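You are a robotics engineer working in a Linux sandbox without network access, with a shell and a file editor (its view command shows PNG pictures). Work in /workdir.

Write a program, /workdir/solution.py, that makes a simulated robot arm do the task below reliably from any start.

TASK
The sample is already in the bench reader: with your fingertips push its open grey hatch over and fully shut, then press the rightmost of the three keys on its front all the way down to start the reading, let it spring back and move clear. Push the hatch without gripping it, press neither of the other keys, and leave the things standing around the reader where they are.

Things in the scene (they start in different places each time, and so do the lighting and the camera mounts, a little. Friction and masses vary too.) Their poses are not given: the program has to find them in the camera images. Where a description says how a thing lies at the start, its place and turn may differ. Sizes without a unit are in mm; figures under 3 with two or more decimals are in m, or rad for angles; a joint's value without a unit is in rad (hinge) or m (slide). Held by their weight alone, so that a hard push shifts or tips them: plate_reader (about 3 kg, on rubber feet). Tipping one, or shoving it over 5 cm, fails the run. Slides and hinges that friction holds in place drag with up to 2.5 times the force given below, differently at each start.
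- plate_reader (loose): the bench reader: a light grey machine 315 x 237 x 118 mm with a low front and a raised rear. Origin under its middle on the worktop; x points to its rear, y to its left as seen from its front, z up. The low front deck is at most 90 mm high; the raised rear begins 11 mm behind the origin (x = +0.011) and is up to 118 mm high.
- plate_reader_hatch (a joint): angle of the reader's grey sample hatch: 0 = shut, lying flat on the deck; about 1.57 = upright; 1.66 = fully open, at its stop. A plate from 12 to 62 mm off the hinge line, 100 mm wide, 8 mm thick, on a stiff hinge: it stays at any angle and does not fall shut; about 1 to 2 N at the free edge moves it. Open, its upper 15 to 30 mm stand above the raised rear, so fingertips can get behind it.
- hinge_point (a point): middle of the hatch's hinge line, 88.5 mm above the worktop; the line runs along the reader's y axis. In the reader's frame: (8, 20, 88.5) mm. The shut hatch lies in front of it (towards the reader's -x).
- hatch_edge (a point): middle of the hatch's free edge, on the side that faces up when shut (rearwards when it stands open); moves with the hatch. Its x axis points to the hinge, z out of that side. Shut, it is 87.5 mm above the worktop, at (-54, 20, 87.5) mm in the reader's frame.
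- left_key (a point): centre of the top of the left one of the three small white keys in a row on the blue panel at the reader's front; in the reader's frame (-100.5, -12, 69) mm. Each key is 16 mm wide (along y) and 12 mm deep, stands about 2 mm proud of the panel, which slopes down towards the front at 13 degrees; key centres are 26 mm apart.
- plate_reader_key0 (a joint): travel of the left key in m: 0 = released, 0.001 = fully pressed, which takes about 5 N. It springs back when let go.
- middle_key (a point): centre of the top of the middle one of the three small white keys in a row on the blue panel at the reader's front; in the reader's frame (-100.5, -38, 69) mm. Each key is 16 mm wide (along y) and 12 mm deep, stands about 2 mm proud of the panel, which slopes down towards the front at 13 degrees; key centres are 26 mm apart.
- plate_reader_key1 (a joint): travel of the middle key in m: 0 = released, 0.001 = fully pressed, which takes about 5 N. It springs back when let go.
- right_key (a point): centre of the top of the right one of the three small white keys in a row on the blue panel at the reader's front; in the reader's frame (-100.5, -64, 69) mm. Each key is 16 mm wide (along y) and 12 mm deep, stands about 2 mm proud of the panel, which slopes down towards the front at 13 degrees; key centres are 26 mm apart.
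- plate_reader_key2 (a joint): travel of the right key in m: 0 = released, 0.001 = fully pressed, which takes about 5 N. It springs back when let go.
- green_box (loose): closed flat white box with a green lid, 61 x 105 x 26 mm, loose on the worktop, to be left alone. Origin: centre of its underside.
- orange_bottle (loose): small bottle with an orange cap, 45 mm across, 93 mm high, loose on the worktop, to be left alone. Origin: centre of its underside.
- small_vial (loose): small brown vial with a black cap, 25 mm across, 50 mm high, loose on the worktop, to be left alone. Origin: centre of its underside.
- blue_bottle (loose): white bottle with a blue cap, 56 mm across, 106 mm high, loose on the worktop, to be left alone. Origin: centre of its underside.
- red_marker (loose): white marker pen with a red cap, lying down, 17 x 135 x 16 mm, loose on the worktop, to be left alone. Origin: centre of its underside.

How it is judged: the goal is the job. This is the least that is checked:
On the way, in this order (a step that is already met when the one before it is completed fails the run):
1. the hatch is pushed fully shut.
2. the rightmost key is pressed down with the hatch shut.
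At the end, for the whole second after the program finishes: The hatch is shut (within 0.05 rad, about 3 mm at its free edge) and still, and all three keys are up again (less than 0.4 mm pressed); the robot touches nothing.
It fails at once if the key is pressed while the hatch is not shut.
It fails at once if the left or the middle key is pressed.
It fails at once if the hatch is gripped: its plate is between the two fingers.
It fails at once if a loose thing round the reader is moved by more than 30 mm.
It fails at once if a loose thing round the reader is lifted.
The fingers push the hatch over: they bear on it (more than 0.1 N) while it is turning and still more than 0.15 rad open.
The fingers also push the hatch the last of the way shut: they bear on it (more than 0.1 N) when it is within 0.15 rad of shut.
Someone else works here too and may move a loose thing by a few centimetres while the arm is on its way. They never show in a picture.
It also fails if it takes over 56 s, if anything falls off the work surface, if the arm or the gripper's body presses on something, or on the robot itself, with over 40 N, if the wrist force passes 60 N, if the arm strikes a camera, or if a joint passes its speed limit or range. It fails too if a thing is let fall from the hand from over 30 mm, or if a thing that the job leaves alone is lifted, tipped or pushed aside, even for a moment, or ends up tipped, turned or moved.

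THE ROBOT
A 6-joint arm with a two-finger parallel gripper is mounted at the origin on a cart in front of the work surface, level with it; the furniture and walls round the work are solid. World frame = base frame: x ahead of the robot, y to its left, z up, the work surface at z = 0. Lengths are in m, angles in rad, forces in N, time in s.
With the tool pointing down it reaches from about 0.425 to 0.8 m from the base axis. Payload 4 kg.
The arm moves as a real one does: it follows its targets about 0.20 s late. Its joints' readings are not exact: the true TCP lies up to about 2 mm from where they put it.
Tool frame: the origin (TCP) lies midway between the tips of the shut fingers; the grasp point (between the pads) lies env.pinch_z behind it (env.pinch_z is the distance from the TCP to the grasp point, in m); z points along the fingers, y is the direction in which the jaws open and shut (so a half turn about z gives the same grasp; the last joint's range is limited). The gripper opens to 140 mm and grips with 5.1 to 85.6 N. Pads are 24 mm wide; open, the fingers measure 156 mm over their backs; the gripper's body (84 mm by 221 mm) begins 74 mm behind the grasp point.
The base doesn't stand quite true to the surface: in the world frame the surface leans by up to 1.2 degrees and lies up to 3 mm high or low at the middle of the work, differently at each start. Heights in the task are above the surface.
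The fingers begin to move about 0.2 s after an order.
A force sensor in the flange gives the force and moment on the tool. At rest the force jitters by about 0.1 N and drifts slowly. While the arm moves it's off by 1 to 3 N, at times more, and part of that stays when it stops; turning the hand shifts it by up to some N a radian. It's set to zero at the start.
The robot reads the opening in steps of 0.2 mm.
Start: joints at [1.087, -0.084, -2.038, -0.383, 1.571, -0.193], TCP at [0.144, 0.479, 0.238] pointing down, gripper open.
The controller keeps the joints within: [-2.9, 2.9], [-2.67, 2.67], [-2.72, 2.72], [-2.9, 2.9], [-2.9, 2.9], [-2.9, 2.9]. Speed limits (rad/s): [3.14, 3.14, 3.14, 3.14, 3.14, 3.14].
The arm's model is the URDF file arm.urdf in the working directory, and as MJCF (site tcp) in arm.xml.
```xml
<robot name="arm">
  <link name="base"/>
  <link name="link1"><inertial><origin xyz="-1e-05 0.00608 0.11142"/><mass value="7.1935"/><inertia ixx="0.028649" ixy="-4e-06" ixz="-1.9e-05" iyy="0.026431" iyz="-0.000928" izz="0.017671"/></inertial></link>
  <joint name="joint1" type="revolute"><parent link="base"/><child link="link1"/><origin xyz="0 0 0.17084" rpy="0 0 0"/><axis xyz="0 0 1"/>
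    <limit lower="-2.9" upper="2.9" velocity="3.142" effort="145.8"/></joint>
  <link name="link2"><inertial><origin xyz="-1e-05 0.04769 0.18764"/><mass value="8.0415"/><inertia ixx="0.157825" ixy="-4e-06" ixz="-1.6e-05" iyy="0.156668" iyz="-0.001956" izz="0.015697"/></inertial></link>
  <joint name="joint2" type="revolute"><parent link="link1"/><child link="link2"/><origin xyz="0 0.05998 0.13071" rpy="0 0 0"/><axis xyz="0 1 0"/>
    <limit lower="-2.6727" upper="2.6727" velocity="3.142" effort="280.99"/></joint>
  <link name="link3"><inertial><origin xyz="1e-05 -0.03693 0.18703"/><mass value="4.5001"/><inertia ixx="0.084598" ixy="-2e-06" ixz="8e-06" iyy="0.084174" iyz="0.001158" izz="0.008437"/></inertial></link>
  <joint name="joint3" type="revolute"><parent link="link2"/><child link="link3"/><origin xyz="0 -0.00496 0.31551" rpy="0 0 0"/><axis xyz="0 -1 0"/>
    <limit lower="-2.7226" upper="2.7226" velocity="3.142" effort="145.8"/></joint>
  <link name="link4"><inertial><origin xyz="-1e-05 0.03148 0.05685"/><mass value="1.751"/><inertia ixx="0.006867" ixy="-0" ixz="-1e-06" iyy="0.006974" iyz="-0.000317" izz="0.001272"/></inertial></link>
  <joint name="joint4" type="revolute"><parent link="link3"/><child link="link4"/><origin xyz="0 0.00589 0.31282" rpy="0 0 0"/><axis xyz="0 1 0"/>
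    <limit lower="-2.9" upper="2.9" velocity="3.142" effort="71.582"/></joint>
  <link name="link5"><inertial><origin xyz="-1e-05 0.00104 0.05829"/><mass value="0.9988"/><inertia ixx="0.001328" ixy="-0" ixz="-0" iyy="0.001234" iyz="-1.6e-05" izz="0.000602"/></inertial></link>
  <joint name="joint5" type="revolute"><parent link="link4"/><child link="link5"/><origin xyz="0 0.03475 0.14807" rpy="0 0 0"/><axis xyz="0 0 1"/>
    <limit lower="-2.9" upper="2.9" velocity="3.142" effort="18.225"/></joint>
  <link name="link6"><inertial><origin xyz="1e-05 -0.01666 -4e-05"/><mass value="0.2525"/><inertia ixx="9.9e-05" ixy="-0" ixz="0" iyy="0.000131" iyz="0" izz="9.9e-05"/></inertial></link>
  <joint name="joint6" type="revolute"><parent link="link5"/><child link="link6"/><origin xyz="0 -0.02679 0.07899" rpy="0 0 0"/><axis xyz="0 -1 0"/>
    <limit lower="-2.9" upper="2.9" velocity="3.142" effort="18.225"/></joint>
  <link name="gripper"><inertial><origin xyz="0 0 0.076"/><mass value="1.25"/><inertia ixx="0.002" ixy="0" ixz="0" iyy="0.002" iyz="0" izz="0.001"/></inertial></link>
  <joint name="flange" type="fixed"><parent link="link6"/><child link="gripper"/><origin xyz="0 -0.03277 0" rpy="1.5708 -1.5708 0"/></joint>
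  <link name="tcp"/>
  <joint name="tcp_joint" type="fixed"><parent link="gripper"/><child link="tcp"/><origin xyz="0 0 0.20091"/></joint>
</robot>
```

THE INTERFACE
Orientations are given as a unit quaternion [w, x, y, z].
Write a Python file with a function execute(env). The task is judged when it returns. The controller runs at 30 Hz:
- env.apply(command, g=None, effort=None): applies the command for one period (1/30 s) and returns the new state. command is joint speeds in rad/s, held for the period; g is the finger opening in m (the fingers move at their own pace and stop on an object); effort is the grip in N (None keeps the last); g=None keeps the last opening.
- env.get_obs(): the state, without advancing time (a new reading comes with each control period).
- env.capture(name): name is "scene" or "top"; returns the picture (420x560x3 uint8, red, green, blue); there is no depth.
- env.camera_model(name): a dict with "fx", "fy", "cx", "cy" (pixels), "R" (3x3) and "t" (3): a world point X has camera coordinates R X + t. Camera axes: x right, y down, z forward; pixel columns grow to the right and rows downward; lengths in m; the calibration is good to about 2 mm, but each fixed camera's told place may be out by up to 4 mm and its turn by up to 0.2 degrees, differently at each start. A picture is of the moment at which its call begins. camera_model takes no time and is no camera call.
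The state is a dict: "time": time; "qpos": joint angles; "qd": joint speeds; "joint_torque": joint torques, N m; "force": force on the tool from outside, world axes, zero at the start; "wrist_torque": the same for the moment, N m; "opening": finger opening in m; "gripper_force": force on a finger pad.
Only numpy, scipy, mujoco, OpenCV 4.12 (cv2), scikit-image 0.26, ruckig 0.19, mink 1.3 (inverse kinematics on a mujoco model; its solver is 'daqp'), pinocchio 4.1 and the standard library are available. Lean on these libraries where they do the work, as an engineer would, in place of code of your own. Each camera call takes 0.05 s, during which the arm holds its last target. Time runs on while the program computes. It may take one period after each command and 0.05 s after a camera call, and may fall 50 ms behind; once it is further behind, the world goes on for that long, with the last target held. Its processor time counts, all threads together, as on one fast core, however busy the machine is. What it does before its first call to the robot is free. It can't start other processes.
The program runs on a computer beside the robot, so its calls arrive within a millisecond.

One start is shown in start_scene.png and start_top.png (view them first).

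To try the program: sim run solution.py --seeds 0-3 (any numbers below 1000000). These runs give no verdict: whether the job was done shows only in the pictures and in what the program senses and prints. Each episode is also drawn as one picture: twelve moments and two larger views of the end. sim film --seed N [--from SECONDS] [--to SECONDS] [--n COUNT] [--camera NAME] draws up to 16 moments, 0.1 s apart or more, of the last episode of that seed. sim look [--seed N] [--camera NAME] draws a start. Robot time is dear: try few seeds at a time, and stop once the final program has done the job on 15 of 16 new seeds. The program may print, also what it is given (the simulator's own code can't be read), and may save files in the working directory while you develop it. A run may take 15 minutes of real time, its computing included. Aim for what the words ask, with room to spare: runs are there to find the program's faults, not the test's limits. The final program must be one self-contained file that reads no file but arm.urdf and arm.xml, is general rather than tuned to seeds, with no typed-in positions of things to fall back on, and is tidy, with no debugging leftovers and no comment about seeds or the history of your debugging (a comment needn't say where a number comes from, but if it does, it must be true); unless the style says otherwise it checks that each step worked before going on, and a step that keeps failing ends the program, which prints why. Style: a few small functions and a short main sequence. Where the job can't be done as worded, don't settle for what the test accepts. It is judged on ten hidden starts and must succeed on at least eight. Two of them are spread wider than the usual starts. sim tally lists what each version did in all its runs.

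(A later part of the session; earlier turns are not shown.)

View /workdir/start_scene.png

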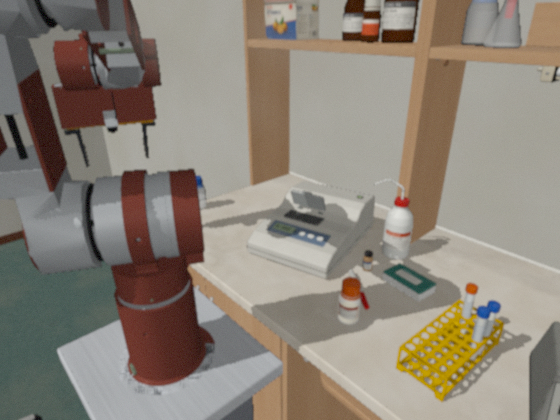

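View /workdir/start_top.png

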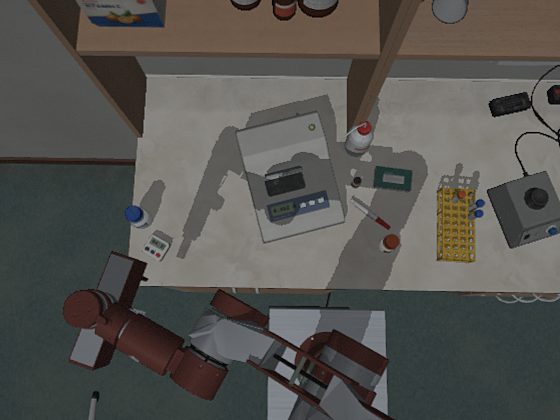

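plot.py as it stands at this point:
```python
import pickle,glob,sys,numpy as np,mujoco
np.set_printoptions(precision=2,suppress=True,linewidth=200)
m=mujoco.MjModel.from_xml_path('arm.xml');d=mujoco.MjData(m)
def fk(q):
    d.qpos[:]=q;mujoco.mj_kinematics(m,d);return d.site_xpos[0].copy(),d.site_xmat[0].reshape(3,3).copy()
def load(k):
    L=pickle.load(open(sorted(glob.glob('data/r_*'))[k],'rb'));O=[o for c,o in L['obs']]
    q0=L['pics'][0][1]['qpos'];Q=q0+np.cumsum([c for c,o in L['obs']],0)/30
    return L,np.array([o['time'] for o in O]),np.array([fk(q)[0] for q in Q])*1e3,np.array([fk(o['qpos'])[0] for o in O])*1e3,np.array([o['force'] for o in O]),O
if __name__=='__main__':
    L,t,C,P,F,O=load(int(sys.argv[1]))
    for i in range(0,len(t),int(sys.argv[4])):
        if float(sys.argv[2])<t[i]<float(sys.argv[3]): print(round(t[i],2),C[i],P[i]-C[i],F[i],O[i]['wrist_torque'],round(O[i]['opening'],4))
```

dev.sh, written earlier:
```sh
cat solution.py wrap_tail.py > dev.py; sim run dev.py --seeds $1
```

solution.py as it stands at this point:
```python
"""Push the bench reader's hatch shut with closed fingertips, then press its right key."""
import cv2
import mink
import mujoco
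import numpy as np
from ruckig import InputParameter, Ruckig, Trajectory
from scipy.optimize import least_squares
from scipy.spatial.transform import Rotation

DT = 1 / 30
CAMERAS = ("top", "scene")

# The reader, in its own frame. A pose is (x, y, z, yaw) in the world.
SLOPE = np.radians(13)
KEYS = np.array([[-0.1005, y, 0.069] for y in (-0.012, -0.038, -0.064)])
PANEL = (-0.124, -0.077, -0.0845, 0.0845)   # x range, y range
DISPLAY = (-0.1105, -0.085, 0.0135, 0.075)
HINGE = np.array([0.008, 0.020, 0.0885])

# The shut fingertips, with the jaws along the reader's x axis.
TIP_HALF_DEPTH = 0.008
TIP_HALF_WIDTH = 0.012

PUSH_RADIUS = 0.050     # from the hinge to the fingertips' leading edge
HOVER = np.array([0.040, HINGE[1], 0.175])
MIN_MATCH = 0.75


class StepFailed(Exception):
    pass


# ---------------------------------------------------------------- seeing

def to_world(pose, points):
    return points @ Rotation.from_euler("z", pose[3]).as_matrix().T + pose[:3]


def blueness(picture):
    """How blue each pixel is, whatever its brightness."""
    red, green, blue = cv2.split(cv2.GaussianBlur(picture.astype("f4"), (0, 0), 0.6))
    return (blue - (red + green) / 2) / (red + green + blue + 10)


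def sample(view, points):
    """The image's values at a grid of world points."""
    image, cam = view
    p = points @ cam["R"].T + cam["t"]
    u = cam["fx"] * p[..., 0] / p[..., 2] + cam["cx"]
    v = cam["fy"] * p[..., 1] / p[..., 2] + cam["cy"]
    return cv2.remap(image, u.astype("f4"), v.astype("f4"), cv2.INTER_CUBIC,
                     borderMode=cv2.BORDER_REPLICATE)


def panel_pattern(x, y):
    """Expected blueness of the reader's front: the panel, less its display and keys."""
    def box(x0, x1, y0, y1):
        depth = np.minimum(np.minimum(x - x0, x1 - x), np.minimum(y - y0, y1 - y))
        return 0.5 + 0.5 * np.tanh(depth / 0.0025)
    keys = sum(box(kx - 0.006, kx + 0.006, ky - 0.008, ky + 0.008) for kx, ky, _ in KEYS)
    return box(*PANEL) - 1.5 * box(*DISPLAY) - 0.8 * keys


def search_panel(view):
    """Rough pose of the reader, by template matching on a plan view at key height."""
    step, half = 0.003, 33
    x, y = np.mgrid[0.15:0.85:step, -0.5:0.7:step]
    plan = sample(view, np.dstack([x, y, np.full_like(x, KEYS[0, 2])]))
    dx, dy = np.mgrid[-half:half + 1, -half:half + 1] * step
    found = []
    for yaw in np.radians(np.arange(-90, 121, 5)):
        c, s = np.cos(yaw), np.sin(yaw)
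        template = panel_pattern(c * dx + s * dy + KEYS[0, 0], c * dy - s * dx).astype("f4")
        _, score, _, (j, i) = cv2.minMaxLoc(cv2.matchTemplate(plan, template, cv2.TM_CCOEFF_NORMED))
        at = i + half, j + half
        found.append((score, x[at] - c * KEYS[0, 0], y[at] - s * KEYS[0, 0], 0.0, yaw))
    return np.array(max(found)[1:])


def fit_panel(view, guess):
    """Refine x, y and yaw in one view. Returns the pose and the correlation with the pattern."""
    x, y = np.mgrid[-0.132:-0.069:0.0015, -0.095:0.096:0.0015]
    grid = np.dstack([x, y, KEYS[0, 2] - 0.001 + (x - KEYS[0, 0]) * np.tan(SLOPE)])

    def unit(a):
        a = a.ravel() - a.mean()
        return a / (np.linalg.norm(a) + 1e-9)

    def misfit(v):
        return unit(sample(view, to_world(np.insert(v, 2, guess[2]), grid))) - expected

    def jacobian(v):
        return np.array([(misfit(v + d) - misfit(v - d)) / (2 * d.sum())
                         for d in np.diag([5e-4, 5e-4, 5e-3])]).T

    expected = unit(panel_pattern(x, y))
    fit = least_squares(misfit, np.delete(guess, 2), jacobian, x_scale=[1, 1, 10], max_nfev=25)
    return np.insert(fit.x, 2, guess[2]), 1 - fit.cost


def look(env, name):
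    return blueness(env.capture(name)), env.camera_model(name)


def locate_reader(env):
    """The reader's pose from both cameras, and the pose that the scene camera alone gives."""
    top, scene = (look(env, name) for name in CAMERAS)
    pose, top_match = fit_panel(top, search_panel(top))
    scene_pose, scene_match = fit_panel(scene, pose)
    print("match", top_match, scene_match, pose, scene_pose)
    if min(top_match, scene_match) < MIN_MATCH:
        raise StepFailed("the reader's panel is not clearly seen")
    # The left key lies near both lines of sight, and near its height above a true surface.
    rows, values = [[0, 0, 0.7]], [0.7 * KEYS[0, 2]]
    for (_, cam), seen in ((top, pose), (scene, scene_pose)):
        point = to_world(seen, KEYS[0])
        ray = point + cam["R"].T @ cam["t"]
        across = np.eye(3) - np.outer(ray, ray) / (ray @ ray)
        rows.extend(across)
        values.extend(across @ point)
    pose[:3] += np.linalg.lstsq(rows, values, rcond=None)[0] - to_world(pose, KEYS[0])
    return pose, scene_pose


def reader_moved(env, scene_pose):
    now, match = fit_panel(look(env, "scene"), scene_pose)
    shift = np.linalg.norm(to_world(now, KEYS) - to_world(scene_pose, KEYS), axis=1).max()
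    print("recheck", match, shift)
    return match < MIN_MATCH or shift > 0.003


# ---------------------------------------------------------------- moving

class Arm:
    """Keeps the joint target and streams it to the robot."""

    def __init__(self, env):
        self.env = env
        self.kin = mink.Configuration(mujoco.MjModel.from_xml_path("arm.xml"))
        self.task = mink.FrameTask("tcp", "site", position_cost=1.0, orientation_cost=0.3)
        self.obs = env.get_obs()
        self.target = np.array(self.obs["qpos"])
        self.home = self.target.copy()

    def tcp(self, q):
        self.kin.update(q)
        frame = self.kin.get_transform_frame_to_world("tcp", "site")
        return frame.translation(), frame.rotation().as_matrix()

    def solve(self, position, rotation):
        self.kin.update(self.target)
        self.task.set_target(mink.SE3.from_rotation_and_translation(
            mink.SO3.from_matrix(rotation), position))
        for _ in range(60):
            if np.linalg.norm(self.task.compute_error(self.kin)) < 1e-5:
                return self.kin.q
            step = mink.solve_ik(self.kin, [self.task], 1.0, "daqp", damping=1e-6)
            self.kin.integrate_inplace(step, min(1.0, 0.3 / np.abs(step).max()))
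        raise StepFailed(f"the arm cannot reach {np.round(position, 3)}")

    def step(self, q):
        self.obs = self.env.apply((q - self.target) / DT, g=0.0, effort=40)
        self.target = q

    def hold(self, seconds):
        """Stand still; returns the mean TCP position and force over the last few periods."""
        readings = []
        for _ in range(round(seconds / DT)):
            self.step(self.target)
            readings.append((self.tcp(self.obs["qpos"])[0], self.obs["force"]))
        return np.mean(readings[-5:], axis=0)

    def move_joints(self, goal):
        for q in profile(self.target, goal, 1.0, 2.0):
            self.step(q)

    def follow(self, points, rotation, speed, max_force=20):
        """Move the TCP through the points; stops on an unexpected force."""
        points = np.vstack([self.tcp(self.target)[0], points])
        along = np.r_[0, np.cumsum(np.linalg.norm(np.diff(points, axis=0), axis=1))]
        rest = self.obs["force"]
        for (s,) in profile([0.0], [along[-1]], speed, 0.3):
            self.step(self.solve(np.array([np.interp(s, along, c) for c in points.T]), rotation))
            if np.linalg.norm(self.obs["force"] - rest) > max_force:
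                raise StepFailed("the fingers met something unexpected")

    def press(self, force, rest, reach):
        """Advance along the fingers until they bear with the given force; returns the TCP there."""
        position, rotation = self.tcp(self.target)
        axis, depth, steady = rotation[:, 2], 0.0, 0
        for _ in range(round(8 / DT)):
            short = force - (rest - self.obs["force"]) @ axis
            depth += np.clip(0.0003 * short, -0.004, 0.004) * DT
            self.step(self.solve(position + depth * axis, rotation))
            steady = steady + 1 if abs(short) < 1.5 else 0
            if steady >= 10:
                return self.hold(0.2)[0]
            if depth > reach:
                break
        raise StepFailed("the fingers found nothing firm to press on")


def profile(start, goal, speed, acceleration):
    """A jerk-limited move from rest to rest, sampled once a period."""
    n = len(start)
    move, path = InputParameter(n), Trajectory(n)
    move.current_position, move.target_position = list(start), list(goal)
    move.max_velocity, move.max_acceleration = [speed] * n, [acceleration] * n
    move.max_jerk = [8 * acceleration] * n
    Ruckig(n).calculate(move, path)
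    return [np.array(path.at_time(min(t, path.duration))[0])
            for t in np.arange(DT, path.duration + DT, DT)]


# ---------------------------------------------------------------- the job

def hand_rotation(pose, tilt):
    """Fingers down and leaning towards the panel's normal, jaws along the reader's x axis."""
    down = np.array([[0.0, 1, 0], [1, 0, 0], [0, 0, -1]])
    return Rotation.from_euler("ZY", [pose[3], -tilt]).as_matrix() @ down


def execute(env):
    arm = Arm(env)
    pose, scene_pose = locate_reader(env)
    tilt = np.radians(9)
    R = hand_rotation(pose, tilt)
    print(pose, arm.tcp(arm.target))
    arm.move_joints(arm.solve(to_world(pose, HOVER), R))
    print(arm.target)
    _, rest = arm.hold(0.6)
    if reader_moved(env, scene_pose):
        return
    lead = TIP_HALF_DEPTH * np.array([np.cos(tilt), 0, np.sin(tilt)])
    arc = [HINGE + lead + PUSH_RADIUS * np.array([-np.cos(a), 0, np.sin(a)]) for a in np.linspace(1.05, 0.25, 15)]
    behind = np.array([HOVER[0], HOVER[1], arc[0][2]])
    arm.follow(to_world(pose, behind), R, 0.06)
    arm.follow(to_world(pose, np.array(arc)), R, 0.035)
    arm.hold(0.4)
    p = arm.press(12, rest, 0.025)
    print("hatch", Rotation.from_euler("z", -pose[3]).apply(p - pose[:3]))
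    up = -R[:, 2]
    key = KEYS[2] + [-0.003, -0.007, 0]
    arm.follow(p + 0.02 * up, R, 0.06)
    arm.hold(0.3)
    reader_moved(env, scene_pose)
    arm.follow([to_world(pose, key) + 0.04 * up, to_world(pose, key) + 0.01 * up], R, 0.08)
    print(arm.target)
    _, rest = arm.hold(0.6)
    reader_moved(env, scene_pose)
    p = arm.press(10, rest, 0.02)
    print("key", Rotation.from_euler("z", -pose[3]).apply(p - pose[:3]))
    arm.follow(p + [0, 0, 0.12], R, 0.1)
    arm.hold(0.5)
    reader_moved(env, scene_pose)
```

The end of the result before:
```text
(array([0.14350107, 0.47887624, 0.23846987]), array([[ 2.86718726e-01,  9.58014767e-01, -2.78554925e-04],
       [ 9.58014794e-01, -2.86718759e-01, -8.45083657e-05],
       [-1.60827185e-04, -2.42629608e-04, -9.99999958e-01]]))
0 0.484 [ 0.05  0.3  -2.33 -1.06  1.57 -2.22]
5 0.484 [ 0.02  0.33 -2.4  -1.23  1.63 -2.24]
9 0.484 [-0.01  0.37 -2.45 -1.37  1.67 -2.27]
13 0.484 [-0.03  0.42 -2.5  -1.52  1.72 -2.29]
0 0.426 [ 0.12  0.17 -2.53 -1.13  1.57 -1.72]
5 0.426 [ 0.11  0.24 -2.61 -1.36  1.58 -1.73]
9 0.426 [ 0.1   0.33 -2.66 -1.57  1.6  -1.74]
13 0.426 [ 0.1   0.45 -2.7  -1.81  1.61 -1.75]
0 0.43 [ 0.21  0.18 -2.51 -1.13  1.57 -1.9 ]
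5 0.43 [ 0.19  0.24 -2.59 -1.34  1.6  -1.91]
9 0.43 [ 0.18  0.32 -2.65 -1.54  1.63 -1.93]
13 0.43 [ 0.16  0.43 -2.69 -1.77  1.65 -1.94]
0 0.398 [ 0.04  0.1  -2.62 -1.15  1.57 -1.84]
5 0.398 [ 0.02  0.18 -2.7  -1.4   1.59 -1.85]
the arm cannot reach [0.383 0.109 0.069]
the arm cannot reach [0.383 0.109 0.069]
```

```bash
cd /workdir; sed -i 's/down = np.array(\[\[0.0, 1, 0\], \[1, 0, 0\], \[0, 0, -1\]\])/down = np.array([[0.0, -1, 0], [-1, 0, 0], [0, 0, -1]])/' solution.py; bash dev.sh 0; python3 plot.py -1 0 60 3
```

```text
seed 0: ran (27.83 s, 0.1 s of it while the program computed)
  peaks (forces smoothed over 0.04 s; joint_speed as a share of its limit): {'wrist_N': 15.79, 'joint_speed': 0.32}
  printed:
    match 0.9696046168209492 0.9276017860269292 [0.48057168 0.23366401 0.         0.27510037] [0.48472717 0.24047757 0.         0.25841943]
    [0.47972805 0.2346359  0.00265595 0.27510037] (array([0.14309596, 0.47751116, 0.23510866]), array([[ 0.28759864,  0.9577408 , -0.00442434],
           [ 0.95770647, -0.28762675, -0.00831693],
           [-0.00923803, -0.00184528, -0.99995563]]))
    [ 0.31276305  0.22999275 -2.07388476 -0.8900476   1.56490608  1.6079921 ]
    recheck 0.9314856453877347 0.0003355281532802832
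    hatch [-0.02788126  0.02015697  0.09019537]
    recheck 0.9380114823742434 0.0003539866757211742
    [ 0.08534775  0.23280337 -2.67973101 -1.49603957  1.60030596  1.38332142]
    recheck 0.8889792077887101 0.00025663528904241117
    key [-0.10063085 -0.07144481  0.06913721]
    recheck 0.9234755411725941 0.00021088645616986024
seed 0 drawn, picture: /workdir/pics/film_11_0.png
1 run
0.23 [143.15 477.47 235.03] [-0.03  0.04  0.09] [-0.06 -0.15 -0.07] [ 0.  0. -0.] 0.1404
0.33 [146.49 477.14 232.8 ] [-3.37  0.37  2.31] [-0.04 -0.06 -0.11] [-0.02 -0.01 -0.  ] 0.1404
0.43 [159.7  476.72 229.93] [-15.18   1.32   5.59] [-1.28 -0.29  0.04] [-0.01  0.09  0.01] 0.1378
0.53 [178.9  474.58 227.61] [-26.82   4.14   7.49] [-1.12  1.09 -0.78] [ 0.03  0.09 -0.  ] 0.1199
0.63 [198.63 471.39 225.29] [-32.67   5.96   7.25] [-0.45  0.94 -0.65] [-0.    0.03  0.  ] 0.098
0.73 [218.31 467.32 222.95] [-34.88   7.76   7.15] [ 0.08 -0.62 -0.2 ] [-0.01 -0.02 -0.01] 0.0759
0.83 [237.9  462.37 220.6 ] [-35.55   9.48   7.14] [ 0.41 -1.07  0.66] [-0.04 -0.03 -0.01] 0.0535
0.93 [257.37 456.55 218.24] [-35.6   11.14   7.15] [ 2.5  -1.39 -1.24] [-0.07 -0.07 -0.02] 0.0313
1.03 [276.68 449.87 215.87] [-35.39  12.76   7.13] [ 3.94 -0.84  1.25] [-0.1  -0.09 -0.03] 0.0091
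1.13 [295.78 442.31 213.5 ] [-35.03  14.37   7.15] [ 5.17 -1.59 -0.08] [-0.13 -0.12 -0.04] 0.0011
1.23 [314.63 433.9  211.11] [-34.57  15.97   7.17] [ 5.33 -3.02  0.01] [-0.18 -0.14 -0.06] 0.0004
1.33 [333.2  424.65 208.72] [-34.03  17.52   7.16] [ 4.65 -4.02  0.05] [-0.21 -0.15 -0.08] 0.0004
1.43 [351.44 414.56 206.33] [-33.42  19.08   7.18] [ 6.8  -6.46  0.16] [-0.26 -0.15 -0.07] 0.0004
1.53 [369.33 403.66 203.93] [-32.72  20.6    7.19] [ 5.69 -5.8  -0.04] [-0.3  -0.14 -0.09] 0.0004
1.63 [386.81 391.95 201.52] [-31.97  22.1    7.2 ] [ 7.15 -7.94  1.78] [-0.35 -0.16 -0.12] 0.0004
1.73 [403.86 379.45 199.12] [-31.14  23.55   7.21] [ 7.98 -8.1   0.42] [-0.38 -0.15 -0.13] 0.0004
1.83 [420.43 366.18 196.71] [-30.24  24.98   7.22] [ 6.6  -9.74  0.43] [-0.42 -0.12 -0.14] 0.0004
1.93 [436.5  352.17 194.3 ] [-29.27  26.38   7.24] [  7.54 -11.04   1.17] [-0.46 -0.1  -0.16] 0.0004
2.03 [452.03 337.43 191.89] [-28.23  27.71   7.23] [  7.08 -11.76   0.8 ] [-0.5  -0.06 -0.17] 0.0004
2.13 [466.98 321.98 189.48] [-27.16  29.01   7.21] [  4.98 -12.98   1.07] [-0.54 -0.05 -0.19] 0.0004
2.23 [481.32 305.86 187.07] [-26.    30.28   7.24] [  4.4  -13.47   0.73] [-0.56  0.01 -0.2 ] 0.0004
2.33 [495.02 289.1  184.66] [-24.78  31.44   7.22] [  4.36 -13.29   0.26] [-0.58  0.04 -0.22] 0.0004
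2.43 [506.88 273.77 182.17] [-22.34  30.56   7.32] [  3.51 -15.18  -0.65] [-0.61  0.07 -0.22] 0.0004
2.53 [512.41 265.93 178.76] [-14.7   22.25   8.28] [  0.51 -16.68   0.67] [-0.65  0.08 -0.25] 0.0004
2.63 [512.79 264.75 177.66] [-5.57 10.7   6.4 ] [  2.87 -17.3    0.12] [-0.71  0.05 -0.26] 0.0004
2.73 [512.79 264.75 177.66] [-1.38  4.2   4.04] [  2.31 -16.65  -1.11] [-0.68  0.13 -0.26] 0.0004
2.83 [512.79 264.75 177.66] [0.4  2.11 3.93] [  1.9  -16.44   0.22] [-0.64  0.14 -0.24] 0.0004
2.93 [512.79 264.75 177.66] [1.03 1.51 4.16] [  1.98 -16.28   0.03] [-0.63  0.15 -0.24] 0.0004
3.03 [512.79 264.75 177.66] [1.23 1.22 4.13] [  1.93 -16.46  -0.17] [-0.63  0.16 -0.24] 0.0004
3.13 [512.79 264.75 177.66] [1.32 1.02 4.1 ] [  1.84 -16.23  -0.31] [-0.63  0.15 -0.24] 0.0004
3.23 [512.79 264.75 177.66] [1.41 0.84 4.04] [  1.89 -16.57  -0.41] [-0.63  0.15 -0.24] 0.0004
3.38 [512.79 264.75 177.26] [1.5  0.64 4.41] [  1.71 -16.43  -0.14] [-0.63  0.16 -0.24] 0.0004
3.48 [512.79 264.75 174.63] [1.61 0.6  6.92] [  1.53 -16.22   0.35] [-0.62  0.17 -0.24] 0.0004
3.58 [512.79 264.75 169.4 ] [ 1.8   0.67 11.09] [  1.54 -16.49   0.51] [-0.62  0.16 -0.24] 0.0004
3.68 [512.78 264.75 163.41] [ 1.82  0.65 13.71] [  1.67 -16.32   0.58] [-0.62  0.16 -0.24] 0.0004
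3.78 [512.78 264.75 157.41] [ 1.65  0.51 14.4 ] [  1.72 -17.04   0.7 ] [-0.64  0.15 -0.24] 0.0004
3.88 [512.78 264.75 151.41] [ 1.61  0.49 14.62] [  2.13 -16.72   0.15] [-0.63  0.15 -0.25] 0.0004
3.98 [512.78 264.75 145.41] [ 1.68  0.5  14.83] [  1.28 -16.32   0.73] [-0.63  0.16 -0.25] 0.0004
4.08 [512.79 264.75 139.83] [ 1.77  0.51 14.57] [  1.84 -17.04   0.27] [-0.63  0.15 -0.24] 0.0004
4.18 [512.79 264.75 136.52] [ 1.73  0.51 12.06] [  1.71 -17.09  -0.11] [-0.63  0.16 -0.24] 0.0004
4.28 [512.79 264.75 135.78] [1.57 0.44 7.94] [  1.71 -16.56  -0.47] [-0.63  0.16 -0.24] 0.0004
4.38 [512.68 264.72 135.78] [1.73 0.49 5.44] [  1.06 -16.61  -0.49] [-0.65  0.18 -0.25] 0.0004
4.48 [511.08 264.27 135.78] [3.49 1.01 4.76] [  1.62 -16.35   0.05] [-0.63  0.16 -0.25] 0.0004
4.58 [507.88 263.36 135.78] [6.07 1.7  4.29] [  2.24 -16.33   0.45] [-0.61  0.12 -0.24] 0.0004
4.68 [504.51 262.41 135.78] [6.99 1.84 3.27] [  1.37 -17.02   0.25] [-0.63  0.16 -0.24] 0.0004
4.78 [501.14 261.46 135.78] [7.81 1.95 3.69] [  1.63 -16.76  -0.2 ] [-0.63  0.15 -0.24] 0.0004
4.88 [497.77 260.51 135.78] [8.11 1.94 3.88] [  1.88 -16.62   0.19] [-0.63  0.15 -0.24] 0.0004
4.98 [494.4  259.56 135.78] [8.2  1.97 3.95] [  2.13 -16.63   0.07] [-0.64  0.17 -0.25] 0.0004
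5.08 [491.03 258.61 135.78] [8.19 2.09 3.97] [  1.87 -16.58  -0.18] [-0.63  0.16 -0.24] 0.0004
5.18 [487.67 257.66 135.78] [8.17 2.21 3.99] [  1.49 -17.2   -0.05] [-0.64  0.18 -0.24] 0.0004
5.28 [484.3  256.71 135.78] [8.15 2.28 3.98] [  2.22 -16.74  -0.24] [-0.64  0.16 -0.25] 0.0004
5.38 [480.93 255.76 135.78] [8.13 2.33 3.97] [  1.96 -16.02   0.33] [-0.62  0.15 -0.24] 0.0004
5.48 [477.56 254.81 135.78] [8.14 2.33 3.96] [  1.8  -16.71  -0.04] [-0.63  0.15 -0.24] 0.0004
5.58 [474.19 253.85 135.78] [8.12 2.34 3.92] [  1.56 -16.52   0.2 ] [-0.63  0.16 -0.24] 0.0004
5.68 [470.82 252.9  135.78] [8.13 2.36 3.91] [  2.17 -16.54   0.43] [-0.65  0.16 -0.25] 0.0004
5.78 [467.46 251.95 135.78] [8.12 2.36 3.89] [  1.98 -16.86   0.28] [-0.62  0.16 -0.24] 0.0004
5.88 [464.32 251.07 134.93] [8.2  2.3  4.99] [  4.46 -16.19  -0.49] [-0.46 -0.35 -0.25] 0.0004
5.98 [461.51 250.28 132.99] [7.9  2.19 6.78] [  4.33 -15.48  -0.32] [-0.47 -0.38 -0.24] 0.0004
6.08 [458.84 249.52 130.86] [7.42 2.07 7.55] [  4.25 -15.13  -1.12] [-0.47 -0.38 -0.23] 0.0004
6.18 [456.34 248.82 128.52] [7.14 2.02 8.17] [  3.53 -16.2    1.21] [-0.54 -0.27 -0.24] 0.0004
6.28 [453.99 248.15 126.01] [6.91 1.97 8.87] [  2.46 -16.27   1.18] [-0.59 -0.19 -0.25] 0.0004
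6.38 [451.81 247.54 123.34] [6.71 1.93 9.59] [  2.46 -16.75   2.68] [-0.64 -0.04 -0.25] 0.0004
6.48 [449.81 246.97 120.53] [6.27 1.89 9.64] [  1.55 -16.73   3.06] [-0.63  0.03 -0.24] 0.0004
6.58 [448.02 246.47 117.57] [5.68 1.75 9.46] [  1.41 -16.61   2.92] [-0.62  0.1  -0.25] 0.0004
6.68 [446.44 246.02 114.48] [5.16 1.63 9.41] [  2.13 -16.47   2.92] [-0.62  0.15 -0.24] 0.0004
6.78 [445.06 245.63 111.29] [4.73 1.51 9.49] [  0.7  -16.74   2.73] [-0.63  0.21 -0.24] 0.0004
6.88 [443.89 245.3  108.01] [4.3  1.4  9.56] [  1.33 -16.32   3.23] [-0.62  0.23 -0.24] 0.0004
6.98 [443.14 245.09 105.39] [3.67 1.25 8.93] [  0.69 -16.42   2.75] [-0.62  0.29 -0.23] 0.0004
7.08 [442.98 245.04 104.78] [2.66 0.95 6.41] [  0.86 -16.37   2.31] [-0.6   0.33 -0.23] 0.0004
7.18 [442.98 245.04 104.78] [1.93 0.74 4.39] [  0.66 -15.86   1.95] [-0.57  0.31 -0.23] 0.0004
7.28 [442.98 245.04 104.78] [1.85 0.68 3.83] [  1.51 -15.95   1.4 ] [-0.56  0.27 -0.22] 0.0004
7.38 [442.98 245.04 104.78] [1.93 0.66 3.78] [  1.49 -16.51   1.36] [-0.57  0.27 -0.23] 0.0004
7.48 [442.98 245.04 104.78] [1.92 0.67 3.74] [  1.46 -16.17   1.25] [-0.58  0.27 -0.24] 0.0004
7.58 [443.01 245.05 104.58] [1.89 0.64 3.93] [  1.55 -16.22   1.35] [-0.56  0.27 -0.23] 0.0004
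7.68 [443.05 245.07 104.27] [1.87 0.64 4.14] [  1.27 -16.28   1.45] [-0.58  0.26 -0.23] 0.0004
7.78 [443.1  245.08 103.96] [1.85 0.6  4.2 ] [  1.56 -15.93   0.96] [-0.57  0.27 -0.23] 0.0004
7.88 [443.15 245.09 103.65] [1.82 0.56 4.18] [  1.36 -16.54   1.69] [-0.6   0.28 -0.23] 0.0004
7.98 [443.19 245.11 103.35] [1.79 0.55 4.15] [  1.34 -16.5    1.29] [-0.62  0.26 -0.24] 0.0004
8.08 [443.24 245.12 103.05] [1.75 0.53 4.11] [  1.51 -16.28   1.57] [-0.62  0.29 -0.23] 0.0004
8.18 [443.28 245.13 102.75] [1.75 0.53 4.11] [  1.3  -16.51   1.65] [-0.63  0.27 -0.23] 0.0004
8.28 [443.33 245.14 102.46] [1.73 0.51 4.08] [  1.   -16.53   1.63] [-0.64  0.28 -0.25] 0.0004
8.38 [443.37 245.16 102.17] [1.72 0.51 4.07] [  0.77 -16.54   1.89] [-0.65  0.29 -0.24] 0.0004
8.48 [443.42 245.17 101.88] [1.69 0.48 4.02] [  1.   -16.77   1.94] [-0.66  0.29 -0.25] 0.0004
8.58 [443.46 245.18 101.59] [1.66 0.48 4.01] [  0.96 -16.39   1.64] [-0.66  0.3  -0.24] 0.0004
8.68 [443.51 245.19 101.29] [1.64 0.46 3.99] [  0.75 -16.75   1.52] [-0.67  0.3  -0.24] 0.0004
8.78 [443.55 245.21 101.  ] [1.62 0.45 3.98] [  1.21 -16.56   1.57] [-0.67  0.29 -0.25] 0.0004
8.88 [443.6  245.22 100.69] [1.57 0.47 3.94] [  0.83 -16.6    1.44] [-0.65  0.29 -0.24] 0.0004
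8.98 [443.64 245.23 100.4 ] [1.65 0.45 3.99] [  0.62 -16.95   1.91] [-0.66  0.31 -0.25] 0.0004
9.08 [443.69 245.24 100.11] [1.75 0.5  4.09] [  0.28 -17.02   1.71] [-0.67  0.32 -0.24] 0.0004
9.18 [443.73 245.26  99.81] [1.76 0.51 4.1 ] [  0.52 -16.97   1.79] [-0.69  0.31 -0.25] 0.0004
9.28 [443.78 245.27  99.52] [1.8  0.54 4.13] [  0.77 -16.96   1.92] [-0.69  0.3  -0.25] 0.0004
9.38 [443.82 245.28  99.23] [1.81 0.55 4.13] [  1.09 -16.67   1.53] [-0.69  0.29 -0.25] 0.0004
9.48 [443.87 245.3   98.93] [1.8  0.58 4.15] [  0.96 -17.04   1.59] [-0.7   0.3  -0.24] 0.0004
9.58 [443.91 245.31  98.64] [1.82 0.58 4.17] [  0.79 -17.07   1.57] [-0.71  0.3  -0.25] 0.0004
9.68 [443.96 245.32  98.34] [1.82 0.59 4.17] [  0.88 -17.31   1.57] [-0.71  0.31 -0.25] 0.0004
9.78 [444.   245.33  98.04] [1.8  0.6  4.15] [  0.71 -17.39   1.46] [-0.71  0.31 -0.25] 0.0004
9.88 [444.05 245.35  97.75] [1.8  0.61 4.15] [  0.79 -17.43   1.57] [-0.71  0.31 -0.25] 0.0004
9.98 [444.09 245.36  97.46] [1.8  0.62 4.14] [  0.61 -17.26   1.78] [-0.71  0.32 -0.26] 0.0004
10.08 [444.14 245.37  97.17] [1.79 0.63 4.13] [  0.73 -16.84   1.74] [-0.7   0.33 -0.26] 0.0004
10.18 [444.18 245.38  96.88] [1.79 0.63 4.13] [  0.86 -16.94   1.66] [-0.69  0.33 -0.25] 0.0004
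10.28 [444.22 245.4   96.59] [1.81 0.63 4.15] [  1.03 -17.     1.67] [-0.7   0.33 -0.25] 0.0004
10.38 [444.27 245.41  96.29] [1.8  0.65 4.16] [  0.58 -17.05   1.76] [-0.69  0.33 -0.25] 0.0004
10.48 [444.31 245.42  96.  ] [1.8  0.65 4.14] [  1.09 -16.73   1.66] [-0.67  0.32 -0.24] 0.0004
10.58 [444.36 245.43  95.71] [1.8  0.65 4.15] [  0.75 -16.85   1.65] [-0.68  0.34 -0.24] 0.0004
10.68 [444.4  245.45  95.42] [1.79 0.66 4.13] [  1.06 -16.78   1.9 ] [-0.69  0.33 -0.25] 0.0004
10.78 [444.45 245.46  95.13] [1.8  0.66 4.15] [  0.51 -17.07   1.88] [-0.68  0.32 -0.25] 0.0004
10.88 [444.49 245.47  94.84] [1.8  0.66 4.15] [  0.53 -16.69   2.25] [-0.69  0.35 -0.24] 0.0004
10.98 [444.53 245.48  94.55] [1.81 0.67 4.15] [  0.97 -16.71   1.58] [-0.68  0.34 -0.24] 0.0004
11.08 [444.58 245.5   94.25] [1.8  0.67 4.16] [  0.64 -17.01   1.23] [-0.69  0.36 -0.24] 0.0004
11.18 [444.63 245.51  93.95] [1.79 0.67 4.16] [  0.59 -16.76   1.14] [-0.68  0.35 -0.25] 0.0004
11.28 [444.67 245.52  93.64] [1.8  0.67 4.17] [  0.32 -17.02   1.2 ] [-0.68  0.37 -0.24] 0.0004
11.38 [444.72 245.54  93.33] [1.79 0.68 4.17] [  0.03 -16.92   1.27] [-0.68  0.37 -0.24] 0.0004
11.48 [444.77 245.55  93.03] [1.79 0.67 4.17] [  0.28 -16.75   0.96] [-0.68  0.37 -0.25] 0.0004
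11.58 [444.81 245.56  92.72] [1.8  0.67 4.17] [  0.45 -16.72   1.19] [-0.67  0.38 -0.24] 0.0004
11.68 [444.86 245.58  92.42] [1.82 0.67 4.18] [  0.58 -16.59   1.69] [-0.66  0.37 -0.24] 0.0004
11.78 [444.91 245.59  92.12] [1.82 0.66 4.17] [  0.92 -16.75   1.42] [-0.65  0.38 -0.24] 0.0004
11.88 [444.95 245.6   91.82] [1.82 0.65 4.16] [  0.5  -16.8    1.26] [-0.65  0.39 -0.24] 0.0004
11.98 [445.   245.61  91.51] [1.83 0.65 4.18] [  0.98 -16.67   1.4 ] [-0.65  0.38 -0.23] 0.0004
12.08 [445.05 245.63  91.2 ] [1.82 0.64 4.17] [  0.68 -16.77   1.39] [-0.66  0.39 -0.24] 0.0004
12.18 [445.09 245.64  90.9 ] [1.83 0.63 4.17] [  0.68 -16.59   1.28] [-0.66  0.39 -0.23] 0.0004
12.28 [445.14 245.65  90.59] [1.85 0.63 4.19] [  0.5  -16.59   1.25] [-0.65  0.4  -0.24] 0.0004
12.38 [445.18 245.67  90.29] [1.85 0.63 4.18] [  0.29 -16.23   1.57] [-0.65  0.39 -0.24] 0.0004
12.48 [445.23 245.68  89.99] [1.83 0.63 4.15] [  0.66 -16.44   1.6 ] [-0.65  0.37 -0.23] 0.0004
12.58 [445.28 245.69  89.69] [1.83 0.62 4.16] [  0.76 -16.41   1.42] [-0.65  0.39 -0.23] 0.0004
12.68 [445.32 245.71  89.39] [1.83 0.64 4.14] [  0.62 -16.58   1.3 ] [-0.66  0.38 -0.24] 0.0004
12.78 [445.37 245.72  89.08] [1.84 0.63 4.16] [  0.52 -16.39   1.69] [-0.66  0.4  -0.23] 0.0004
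12.88 [445.41 245.73  88.82] [1.88 0.66 4.27] [ -1.74 -17.26   4.51] [-0.83  0.87 -0.23] 0.0004
12.98 [445.43 245.74  88.65] [1.93 0.7  4.32] [ -4.41 -18.48   7.61] [-1.03  1.38 -0.24] 0.0006
13.08 [445.44 245.74  88.58] [1.97 0.7  4.28] [ -6.25 -19.15  10.03] [-1.15  1.79 -0.24] 0.0006
13.18 [445.44 245.74  88.58] [2.01 0.73 4.26] [ -7.71 -19.52  11.22] [-1.25  2.05 -0.25] 0.0006
13.28 [445.44 245.74  88.61] [2.01 0.75 4.19] [ -8.38 -20.14  11.88] [-1.3   2.17 -0.25] 0.0006
13.38 [445.43 245.74  88.67] [2.02 0.76 4.13] [ -8.34 -19.94  11.72] [-1.31  2.2  -0.25] 0.0006
13.48 [445.42 245.73  88.71] [2.04 0.75 4.1 ] [ -8.52 -19.83  11.82] [-1.31  2.19 -0.24] 0.0006
13.58 [445.42 245.73  88.76] [2.04 0.76 4.03] [ -8.44 -19.85  11.99] [-1.31  2.19 -0.24] 0.0006
13.68 [445.41 245.73  88.82] [2.04 0.75 3.97] [ -8.31 -19.79  11.92] [-1.32  2.19 -0.25] 0.0006
13.78 [445.4  245.73  88.87] [2.07 0.77 3.95] [ -8.45 -19.76  11.95] [-1.31  2.19 -0.25] 0.0006
13.88 [445.39 245.73  88.92] [2.05 0.77 3.87] [ -8.28 -20.03  11.63] [-1.3   2.19 -0.25] 0.0006
13.98 [445.39 245.72  88.96] [2.06 0.76 3.83] [ -8.4 -20.   12. ] [-1.31  2.19 -0.24] 0.0006
14.08 [445.38 245.72  89.02] [2.07 0.76 3.77] [ -8.5  -20.01  11.95] [-1.31  2.19 -0.26] 0.0006
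14.18 [445.37 245.72  89.07] [2.1  0.76 3.73] [ -8.35 -20.    11.94] [-1.31  2.19 -0.25] 0.0006
14.28 [445.36 245.72  89.12] [2.1  0.77 3.7 ] [ -8.31 -19.81  11.44] [-1.28  2.14 -0.24] 0.0006
14.38 [445.36 245.72  89.14] [2.09 0.75 3.69] [ -7.74 -19.76  10.7 ] [-1.25  2.03 -0.25] 0.0006
14.48 [445.36 245.72  89.16] [2.08 0.75 3.69] [ -7.33 -19.55  10.44] [-1.22  1.95 -0.24] 0.0006
14.58 [445.36 245.72  89.16] [2.08 0.74 3.69] [ -6.97 -19.26  10.  ] [-1.2   1.91 -0.24] 0.0006
14.68 [445.36 245.72  89.16] [2.05 0.76 3.69] [ -7.11 -19.36  10.02] [-1.19  1.89 -0.24] 0.0006
14.78 [445.36 245.72  89.16] [2.07 0.75 3.71] [ -7.05 -19.43  10.09] [-1.19  1.89 -0.24] 0.0006
14.88 [445.35 245.72  89.28] [2.07 0.73 3.57] [ -7.08 -19.47   9.96] [-1.19  1.88 -0.25] 0.0006
14.98 [445.28 245.71  90.98] [2.13 0.74 1.9 ] [ -6.25 -19.01   9.08] [-1.12  1.71 -0.24] 0.0006
15.08 [445.09 245.69  95.48] [ 2.1   0.64 -2.3 ] [  0.23 -16.16   1.81] [-0.61  0.38 -0.23] 0.0004
15.18 [444.85 245.66 101.4 ] [ 1.88  0.29 -6.24] [  1.52 -16.06  -0.38] [-0.63  0.17 -0.24] 0.0004
15.28 [444.62 245.63 107.22] [ 2.28  0.36 -7.01] [  1.99 -16.48  -0.37] [-0.64  0.15 -0.25] 0.0004
15.38 [444.46 245.62 111.28] [ 2.49  0.47 -5.16] [  1.3  -17.19  -0.13] [-0.64  0.18 -0.25] 0.0004
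15.48 [444.41 245.61 112.56] [ 2.53  0.5  -1.23] [  0.96 -16.42   0.68] [-0.63  0.16 -0.24] 0.0004
15.58 [444.41 245.61 112.6 ] [2.45 0.43 1.89] [  2.02 -16.99   0.06] [-0.64  0.15 -0.26] 0.0004
15.68 [444.41 245.61 112.6 ] [2.11 0.32 2.87] [  2.63 -16.33  -0.23] [-0.63  0.14 -0.24] 0.0004
15.78 [444.41 245.61 112.6 ] [1.91 0.25 3.1 ] [  2.4  -16.19  -0.29] [-0.63  0.15 -0.24] 0.0004
15.93 [444.4 245.6 112.6] [1.83 0.37 3.28] [  2.11 -15.99  -0.13] [-0.63  0.15 -0.24] 0.0004
16.03 [444.01 244.75 112.59] [2.2  1.27 3.39] [  1.99 -16.2   -0.14] [-0.61  0.16 -0.24] 0.0004
16.13 [442.47 241.47 112.55] [3.84 4.57 3.86] [  1.84 -15.97  -0.16] [-0.6   0.15 -0.24] 0.0004
16.23 [439.71 235.58 112.47] [5.49 8.87 3.77] [  1.82 -15.98  -0.11] [-0.6   0.15 -0.24] 0.0004
16.33 [436.36 228.4  112.38] [ 6.95 12.02  3.77] [  1.74 -16.03   0.38] [-0.59  0.16 -0.23] 0.0004
16.43 [432.97 221.15 112.28] [ 7.71 13.31  3.81] [  1.3  -17.2    0.27] [-0.61  0.15 -0.24] 0.0004
16.53 [429.58 213.91 112.19] [ 8.07 13.71  3.83] [  1.41 -15.88   0.47] [-0.62  0.15 -0.24] 0.0004
16.63 [426.2  206.66 112.09] [ 8.29 13.85  3.9 ] [  1.72 -15.95  -0.13] [-0.62  0.16 -0.23] 0.0004
16.73 [422.81 199.42 111.99] [ 8.4  13.87  3.89] [  1.87 -15.6    0.51] [-0.63  0.15 -0.25] 0.0004
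16.83 [419.42 192.17 111.9 ] [ 8.44 13.87  3.86] [  1.9  -15.94   0.32] [-0.62  0.15 -0.25] 0.0004
16.93 [416.03 184.92 111.8 ] [ 8.46 13.89  3.84] [  2.27 -16.98  -0.3 ] [-0.63  0.17 -0.24] 0.0004
17.03 [412.64 177.68 111.71] [ 8.47 13.88  3.8 ] [  1.5  -16.27   1.24] [-0.62  0.16 -0.24] 0.0004
17.13 [409.25 170.43 111.61] [ 8.49 13.85  3.78] [  1.61 -16.12   1.03] [-0.63  0.16 -0.24] 0.0004
17.23 [405.87 163.18 111.52] [ 8.48 13.84  3.74] [  1.93 -16.95   0.23] [-0.63  0.16 -0.25] 0.0004
17.33 [402.48 155.94 111.42] [ 8.48 13.8   3.7 ] [  1.86 -16.39  -0.38] [-0.63  0.16 -0.24] 0.0004
17.43 [399.09 148.69 111.32] [ 8.48 13.76  3.67] [  1.41 -16.66  -0.66] [-0.63  0.16 -0.24] 0.0004
17.53 [395.7  141.44 111.23] [ 8.49 13.73  3.64] [  1.9  -15.85  -1.42] [-0.63  0.18 -0.24] 0.0004
17.63 [393.77 136.6  108.66] [ 7.02 11.3   6.07] [  1.82 -15.51  -0.65] [-0.62  0.17 -0.23] 0.0004
17.73 [394.97 136.94 100.76] [ 3.54  4.92 13.51] [  0.9  -16.12   0.34] [-0.64  0.19 -0.25] 0.0004
17.83 [396.17 137.28  92.92] [ 2.22  1.7  17.51] [  1.67 -16.21   0.76] [-0.65  0.17 -0.25] 0.0004
17.93 [397.17 137.56  86.35] [ 1.44  0.38 17.08] [  1.63 -16.14   1.09] [-0.63  0.16 -0.24] 0.0004
18.03 [397.74 137.72  82.6 ] [ 1.5  -0.07 13.63] [  1.63 -16.53   0.53] [-0.62  0.14 -0.24] 0.0004
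18.13 [397.9  137.76  81.56] [ 1.35 -0.16  8.55] [  1.27 -16.38  -0.31] [-0.63  0.16 -0.25] 0.0004
18.23 [397.9  137.77  81.53] [ 1.46 -0.13  5.08] [  1.06 -17.32  -0.35] [-0.64  0.18 -0.25] 0.0004
18.33 [397.9  137.77  81.53] [ 2.01 -0.06  4.11] [  1.94 -17.15   0.14] [-0.64  0.16 -0.25] 0.0004
18.43 [397.9  137.77  81.53] [ 2.3  -0.04  3.86] [  1.43 -16.96   0.45] [-0.64  0.15 -0.25] 0.0004
18.53 [397.9  137.77  81.53] [ 2.36 -0.03  3.68] [  1.71 -16.9    0.65] [-0.64  0.16 -0.25] 0.0004
18.63 [397.9  137.77  81.53] [ 2.31 -0.03  3.52] [  1.73 -16.88   0.03] [-0.64  0.16 -0.24] 0.0004
18.73 [397.9  137.77  81.53] [2.26 0.03 3.41] [  1.58 -16.47   0.45] [-0.63  0.17 -0.24] 0.0004
18.88 [397.92 137.77  81.43] [2.16 0.11 3.39] [  1.83 -16.8    0.4 ] [-0.65  0.16 -0.25] 0.0004
18.98 [397.96 137.78  81.13] [2.1  0.15 3.62] [  1.83 -16.94   0.14] [-0.64  0.16 -0.25] 0.0004
19.08 [398.01 137.8   80.84] [2.01 0.17 3.69] [  1.66 -16.86   0.21] [-0.64  0.15 -0.25] 0.0004
19.18 [398.05 137.81  80.54] [2.03 0.17 3.73] [  1.49 -16.83   0.49] [-0.63  0.17 -0.25] 0.0004
19.28 [398.1  137.82  80.25] [2.01 0.17 3.71] [  1.47 -16.52   0.19] [-0.63  0.16 -0.25] 0.0004
19.38 [398.14 137.83  79.95] [2.01 0.17 3.73] [  1.4  -16.42   0.11] [-0.63  0.17 -0.26] 0.0004
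19.48 [398.19 137.85  79.65] [2.   0.17 3.72] [  1.53 -16.43  -0.23] [-0.63  0.17 -0.26] 0.0004
19.58 [398.23 137.86  79.35] [2.01 0.18 3.74] [  2.06 -16.28   0.17] [-0.62  0.15 -0.24] 0.0004
19.68 [398.28 137.87  79.05] [2.01 0.19 3.74] [  1.72 -16.18   0.41] [-0.62  0.15 -0.24] 0.0004
19.78 [398.32 137.88  78.76] [2.01 0.17 3.72] [  2.09 -16.21   0.59] [-0.63  0.15 -0.24] 0.0004
19.88 [398.37 137.9   78.47] [2.04 0.18 3.74] [  1.57 -16.3    0.41] [-0.62  0.15 -0.24] 0.0004
19.98 [398.41 137.91  78.18] [2.03 0.18 3.74] [  1.55 -16.56   0.48] [-0.63  0.16 -0.24] 0.0004
20.08 [398.46 137.92  77.89] [2.03 0.18 3.74] [  1.53 -16.1    0.35] [-0.61  0.16 -0.25] 0.0004
20.18 [398.5  137.93  77.6 ] [2.03 0.17 3.73] [  1.76 -16.22   0.43] [-0.62  0.15 -0.23] 0.0004
20.28 [398.54 137.95  77.31] [2.03 0.15 3.73] [  1.44 -16.64   0.44] [-0.63  0.16 -0.25] 0.0004
20.38 [398.59 137.96  77.02] [2.03 0.16 3.73] [  1.75 -16.58   0.35] [-0.64  0.16 -0.24] 0.0004
20.48 [398.63 137.97  76.73] [2.03 0.15 3.72] [  1.92 -16.61   0.19] [-0.63  0.15 -0.25] 0.0004
20.58 [398.68 137.99  76.43] [2.04 0.14 3.75] [  2.01 -16.38   0.32] [-0.63  0.15 -0.25] 0.0004
20.68 [398.72 138.    76.13] [2.05 0.15 3.75] [  2.2  -16.73   0.22] [-0.64  0.14 -0.25] 0.0004
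20.78 [398.77 138.01  75.83] [2.04 0.14 3.74] [  1.69 -16.54   0.29] [-0.63  0.15 -0.24] 0.0004
20.88 [398.81 138.02  75.54] [2.03 0.13 3.73] [  1.68 -16.63   0.46] [-0.63  0.16 -0.25] 0.0004
20.98 [398.86 138.04  75.24] [2.05 0.14 3.75] [  1.58 -16.7    0.49] [-0.63  0.17 -0.25] 0.0004
21.08 [398.9  138.05  74.95] [2.05 0.14 3.74] [  1.68 -16.74   0.29] [-0.63  0.16 -0.24] 0.0004
21.18 [398.95 138.06  74.66] [2.04 0.14 3.74] [  1.49 -16.22   0.49] [-0.63  0.16 -0.25] 0.0004
21.28 [398.99 138.07  74.37] [2.05 0.13 3.74] [  1.55 -15.99   0.6 ] [-0.62  0.15 -0.24] 0.0004
21.38 [399.04 138.09  74.08] [2.04 0.15 3.73] [  1.45 -16.23   0.48] [-0.62  0.16 -0.25] 0.0004
21.48 [399.08 138.1   73.79] [2.04 0.14 3.72] [  1.53 -16.17   0.45] [-0.61  0.17 -0.24] 0.0004
21.58 [399.13 138.11  73.5 ] [2.06 0.16 3.74] [  1.55 -16.15   0.02] [-0.61  0.16 -0.24] 0.0004
21.68 [399.17 138.12  73.2 ] [2.04 0.15 3.73] [  1.79 -16.11  -0.15] [-0.63  0.16 -0.24] 0.0004
21.78 [399.22 138.14  72.89] [2.05 0.13 3.76] [  2.02 -16.05   0.24] [-0.62  0.16 -0.23] 0.0004
21.88 [399.26 138.15  72.6 ] [2.07 0.14 3.76] [  1.72 -16.28   0.69] [-0.62  0.15 -0.24] 0.0004
21.98 [399.31 138.16  72.31] [2.06 0.14 3.74] [  1.49 -16.21   0.44] [-0.61  0.16 -0.24] 0.0004
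22.08 [399.35 138.17  72.02] [2.07 0.13 3.75] [  1.62 -16.31   0.57] [-0.62  0.16 -0.24] 0.0004
22.18 [399.4  138.19  71.72] [2.06 0.14 3.74] [  1.63 -16.26   0.1 ] [-0.63  0.16 -0.25] 0.0004
22.28 [399.44 138.2   71.43] [2.07 0.15 3.76] [  1.61 -16.25   0.17] [-0.62  0.17 -0.24] 0.0004
22.38 [399.49 138.21  71.13] [2.06 0.15 3.75] [  1.7  -16.2    0.29] [-0.62  0.16 -0.24] 0.0004
22.48 [399.53 138.23  70.84] [2.04 0.15 3.72] [  1.57 -16.46   0.46] [-0.62  0.16 -0.24] 0.0004
22.58 [399.58 138.24  70.54] [2.06 0.15 3.74] [  1.72 -16.3    0.27] [-0.62  0.16 -0.24] 0.0004
22.68 [399.62 138.25  70.24] [2.06 0.15 3.74] [  1.8  -16.48   0.07] [-0.62  0.16 -0.25] 0.0004
22.78 [399.67 138.26  69.94] [2.05 0.14 3.74] [  1.88 -16.51  -0.1 ] [-0.63  0.16 -0.25] 0.0004
22.88 [399.71 138.28  69.64] [2.05 0.16 3.75] [  1.83 -16.05   0.16] [-0.61  0.15 -0.24] 0.0004
22.98 [399.76 138.29  69.34] [2.09 0.13 3.78] [  1.27 -16.55   0.89] [-0.63  0.21 -0.24] 0.0004
23.08 [399.8  138.3   69.08] [2.12 0.16 3.8 ] [  0.49 -16.89   1.89] [-0.66  0.35 -0.23] 0.0004
23.18 [399.83 138.31  68.85] [2.12 0.16 3.78] [ -0.28 -16.94   2.53] [-0.67  0.44 -0.23] 0.0004
23.28 [399.87 138.32  68.64] [2.18 0.16 3.78] [ -0.67 -17.1    3.41] [-0.68  0.53 -0.23] 0.0004
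23.38 [399.9  138.33  68.45] [2.19 0.17 3.74] [ -0.91 -17.06   3.97] [-0.68  0.59 -0.23] 0.0004
23.48 [399.92 138.34  68.28] [2.21 0.18 3.71] [ -1.11 -16.96   4.7 ] [-0.69  0.64 -0.23] 0.0004
23.58 [399.94 138.34  68.16] [2.27 0.19 3.75] [ -2.71 -17.4    6.89] [-0.73  0.95 -0.2 ] 0.0004
23.68 [399.95 138.34  68.1 ] [2.29 0.2  3.74] [ -4.39 -17.79   8.98] [-0.77  1.17 -0.19] 0.0004
23.78 [399.95 138.34  68.1 ] [2.31 0.19 3.7 ] [ -4.84 -18.06   9.87] [-0.79  1.31 -0.2 ] 0.0004
23.88 [399.95 138.34  68.11] [2.34 0.2  3.69] [ -5.36 -18.05   9.94] [-0.8   1.35 -0.19] 0.0004
23.98 [399.94 138.34  68.13] [2.35 0.19 3.66] [ -5.6  -18.24  10.28] [-0.81  1.4  -0.19] 0.0004
24.08 [399.94 138.34  68.13] [2.34 0.2  3.66] [ -5.36 -18.35  10.26] [-0.82  1.39 -0.19] 0.0004
24.18 [399.94 138.34  68.13] [2.35 0.21 3.67] [ -5.62 -18.2   10.12] [-0.81  1.39 -0.19] 0.0004
24.28 [399.95 138.34  68.53] [2.33 0.2  3.26] [ -5.39 -18.    10.11] [-0.81  1.4  -0.18] 0.0004
24.38 [400.   138.35  71.16] [2.28 0.19 0.65] [ -5.03 -18.15   9.22] [-0.78  1.27 -0.19] 0.0004
24.48 [400.11 138.36  76.78] [ 1.88  0.12 -4.41] [  1.   -16.51   1.33] [-0.59  0.16 -0.24] 0.0004
24.58 [400.27 138.37  85.29] [  1.13   0.03 -10.17] [  1.61 -16.39  -0.21] [-0.63  0.19 -0.24] 0.0004
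24.68 [400.46 138.39  95.21] [  1.16   0.04 -13.79] [  0.95 -15.85  -0.17] [-0.63  0.18 -0.24] 0.0004
24.78 [400.65 138.4  105.21] [  1.1    0.07 -15.53] [  0.85 -16.28  -0.01] [-0.62  0.17 -0.24] 0.0004
24.88 [400.84 138.42 115.2 ] [  1.18   0.08 -16.08] [  1.5  -16.08  -0.03] [-0.63  0.18 -0.24] 0.0004
24.98 [401.03 138.43 125.2 ] [  1.1    0.08 -16.34] [  1.53 -17.07  -0.05] [-0.63  0.16 -0.24] 0.0004
25.08 [401.22 138.45 135.2 ] [  0.93   0.07 -16.52] [  1.83 -15.91  -1.13] [-0.62  0.16 -0.24] 0.0004
25.18 [401.41 138.47 145.2 ] [  0.76   0.05 -16.68] [  1.27 -17.04  -0.7 ] [-0.62  0.19 -0.25] 0.0004
25.28 [401.59 138.48 155.2 ] [  0.58   0.02 -16.84] [  1.68 -17.04   0.4 ] [-0.63  0.16 -0.24] 0.0004
25.38 [401.78 138.5  165.19] [  0.42   0.02 -16.98] [  1.19 -16.41  -0.32] [-0.63  0.15 -0.24] 0.0004
25.48 [401.97 138.51 175.09] [  0.28   0.01 -17.02] [  1.78 -16.3    0.1 ] [-0.63  0.16 -0.24] 0.0004
25.58 [402.13 138.53 183.48] [  0.19   0.   -15.57] [  2.93 -16.8   -0.83] [-0.64  0.14 -0.25] 0.0004
25.68 [402.23 138.54 188.96] [  0.29   0.01 -11.69] [  0.5  -16.5    0.34] [-0.63  0.17 -0.26] 0.0004
25.78 [402.28 138.54 191.45] [ 0.36  0.03 -6.58] [  1.67 -15.99   0.47] [-0.63  0.15 -0.24] 0.0004
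25.88 [402.29 138.54 191.78] [ 0.41  0.05 -1.93] [  1.5  -16.45   0.23] [-0.63  0.18 -0.25] 0.0004
25.98 [402.29 138.54 191.78] [0.78 0.05 0.8 ] [  1.61 -16.39   0.86] [-0.63  0.15 -0.25] 0.0004
26.08 [402.29 138.54 191.78] [0.88 0.04 1.71] [  1.53 -16.4    0.47] [-0.62  0.16 -0.25] 0.0004
26.18 [402.29 138.54 191.78] [1.05 0.04 2.2 ] [  1.63 -16.59   0.01] [-0.64  0.16 -0.25] 0.0004
26.28 [402.29 138.54 191.78] [1.2  0.08 2.55] [  1.47 -16.43  -0.27] [-0.63  0.17 -0.25] 0.0004
26.38 [402.29 138.54 191.78] [1.33 0.08 2.78] [  1.15 -16.98  -0.42] [-0.64  0.18 -0.25] 0.0004
```

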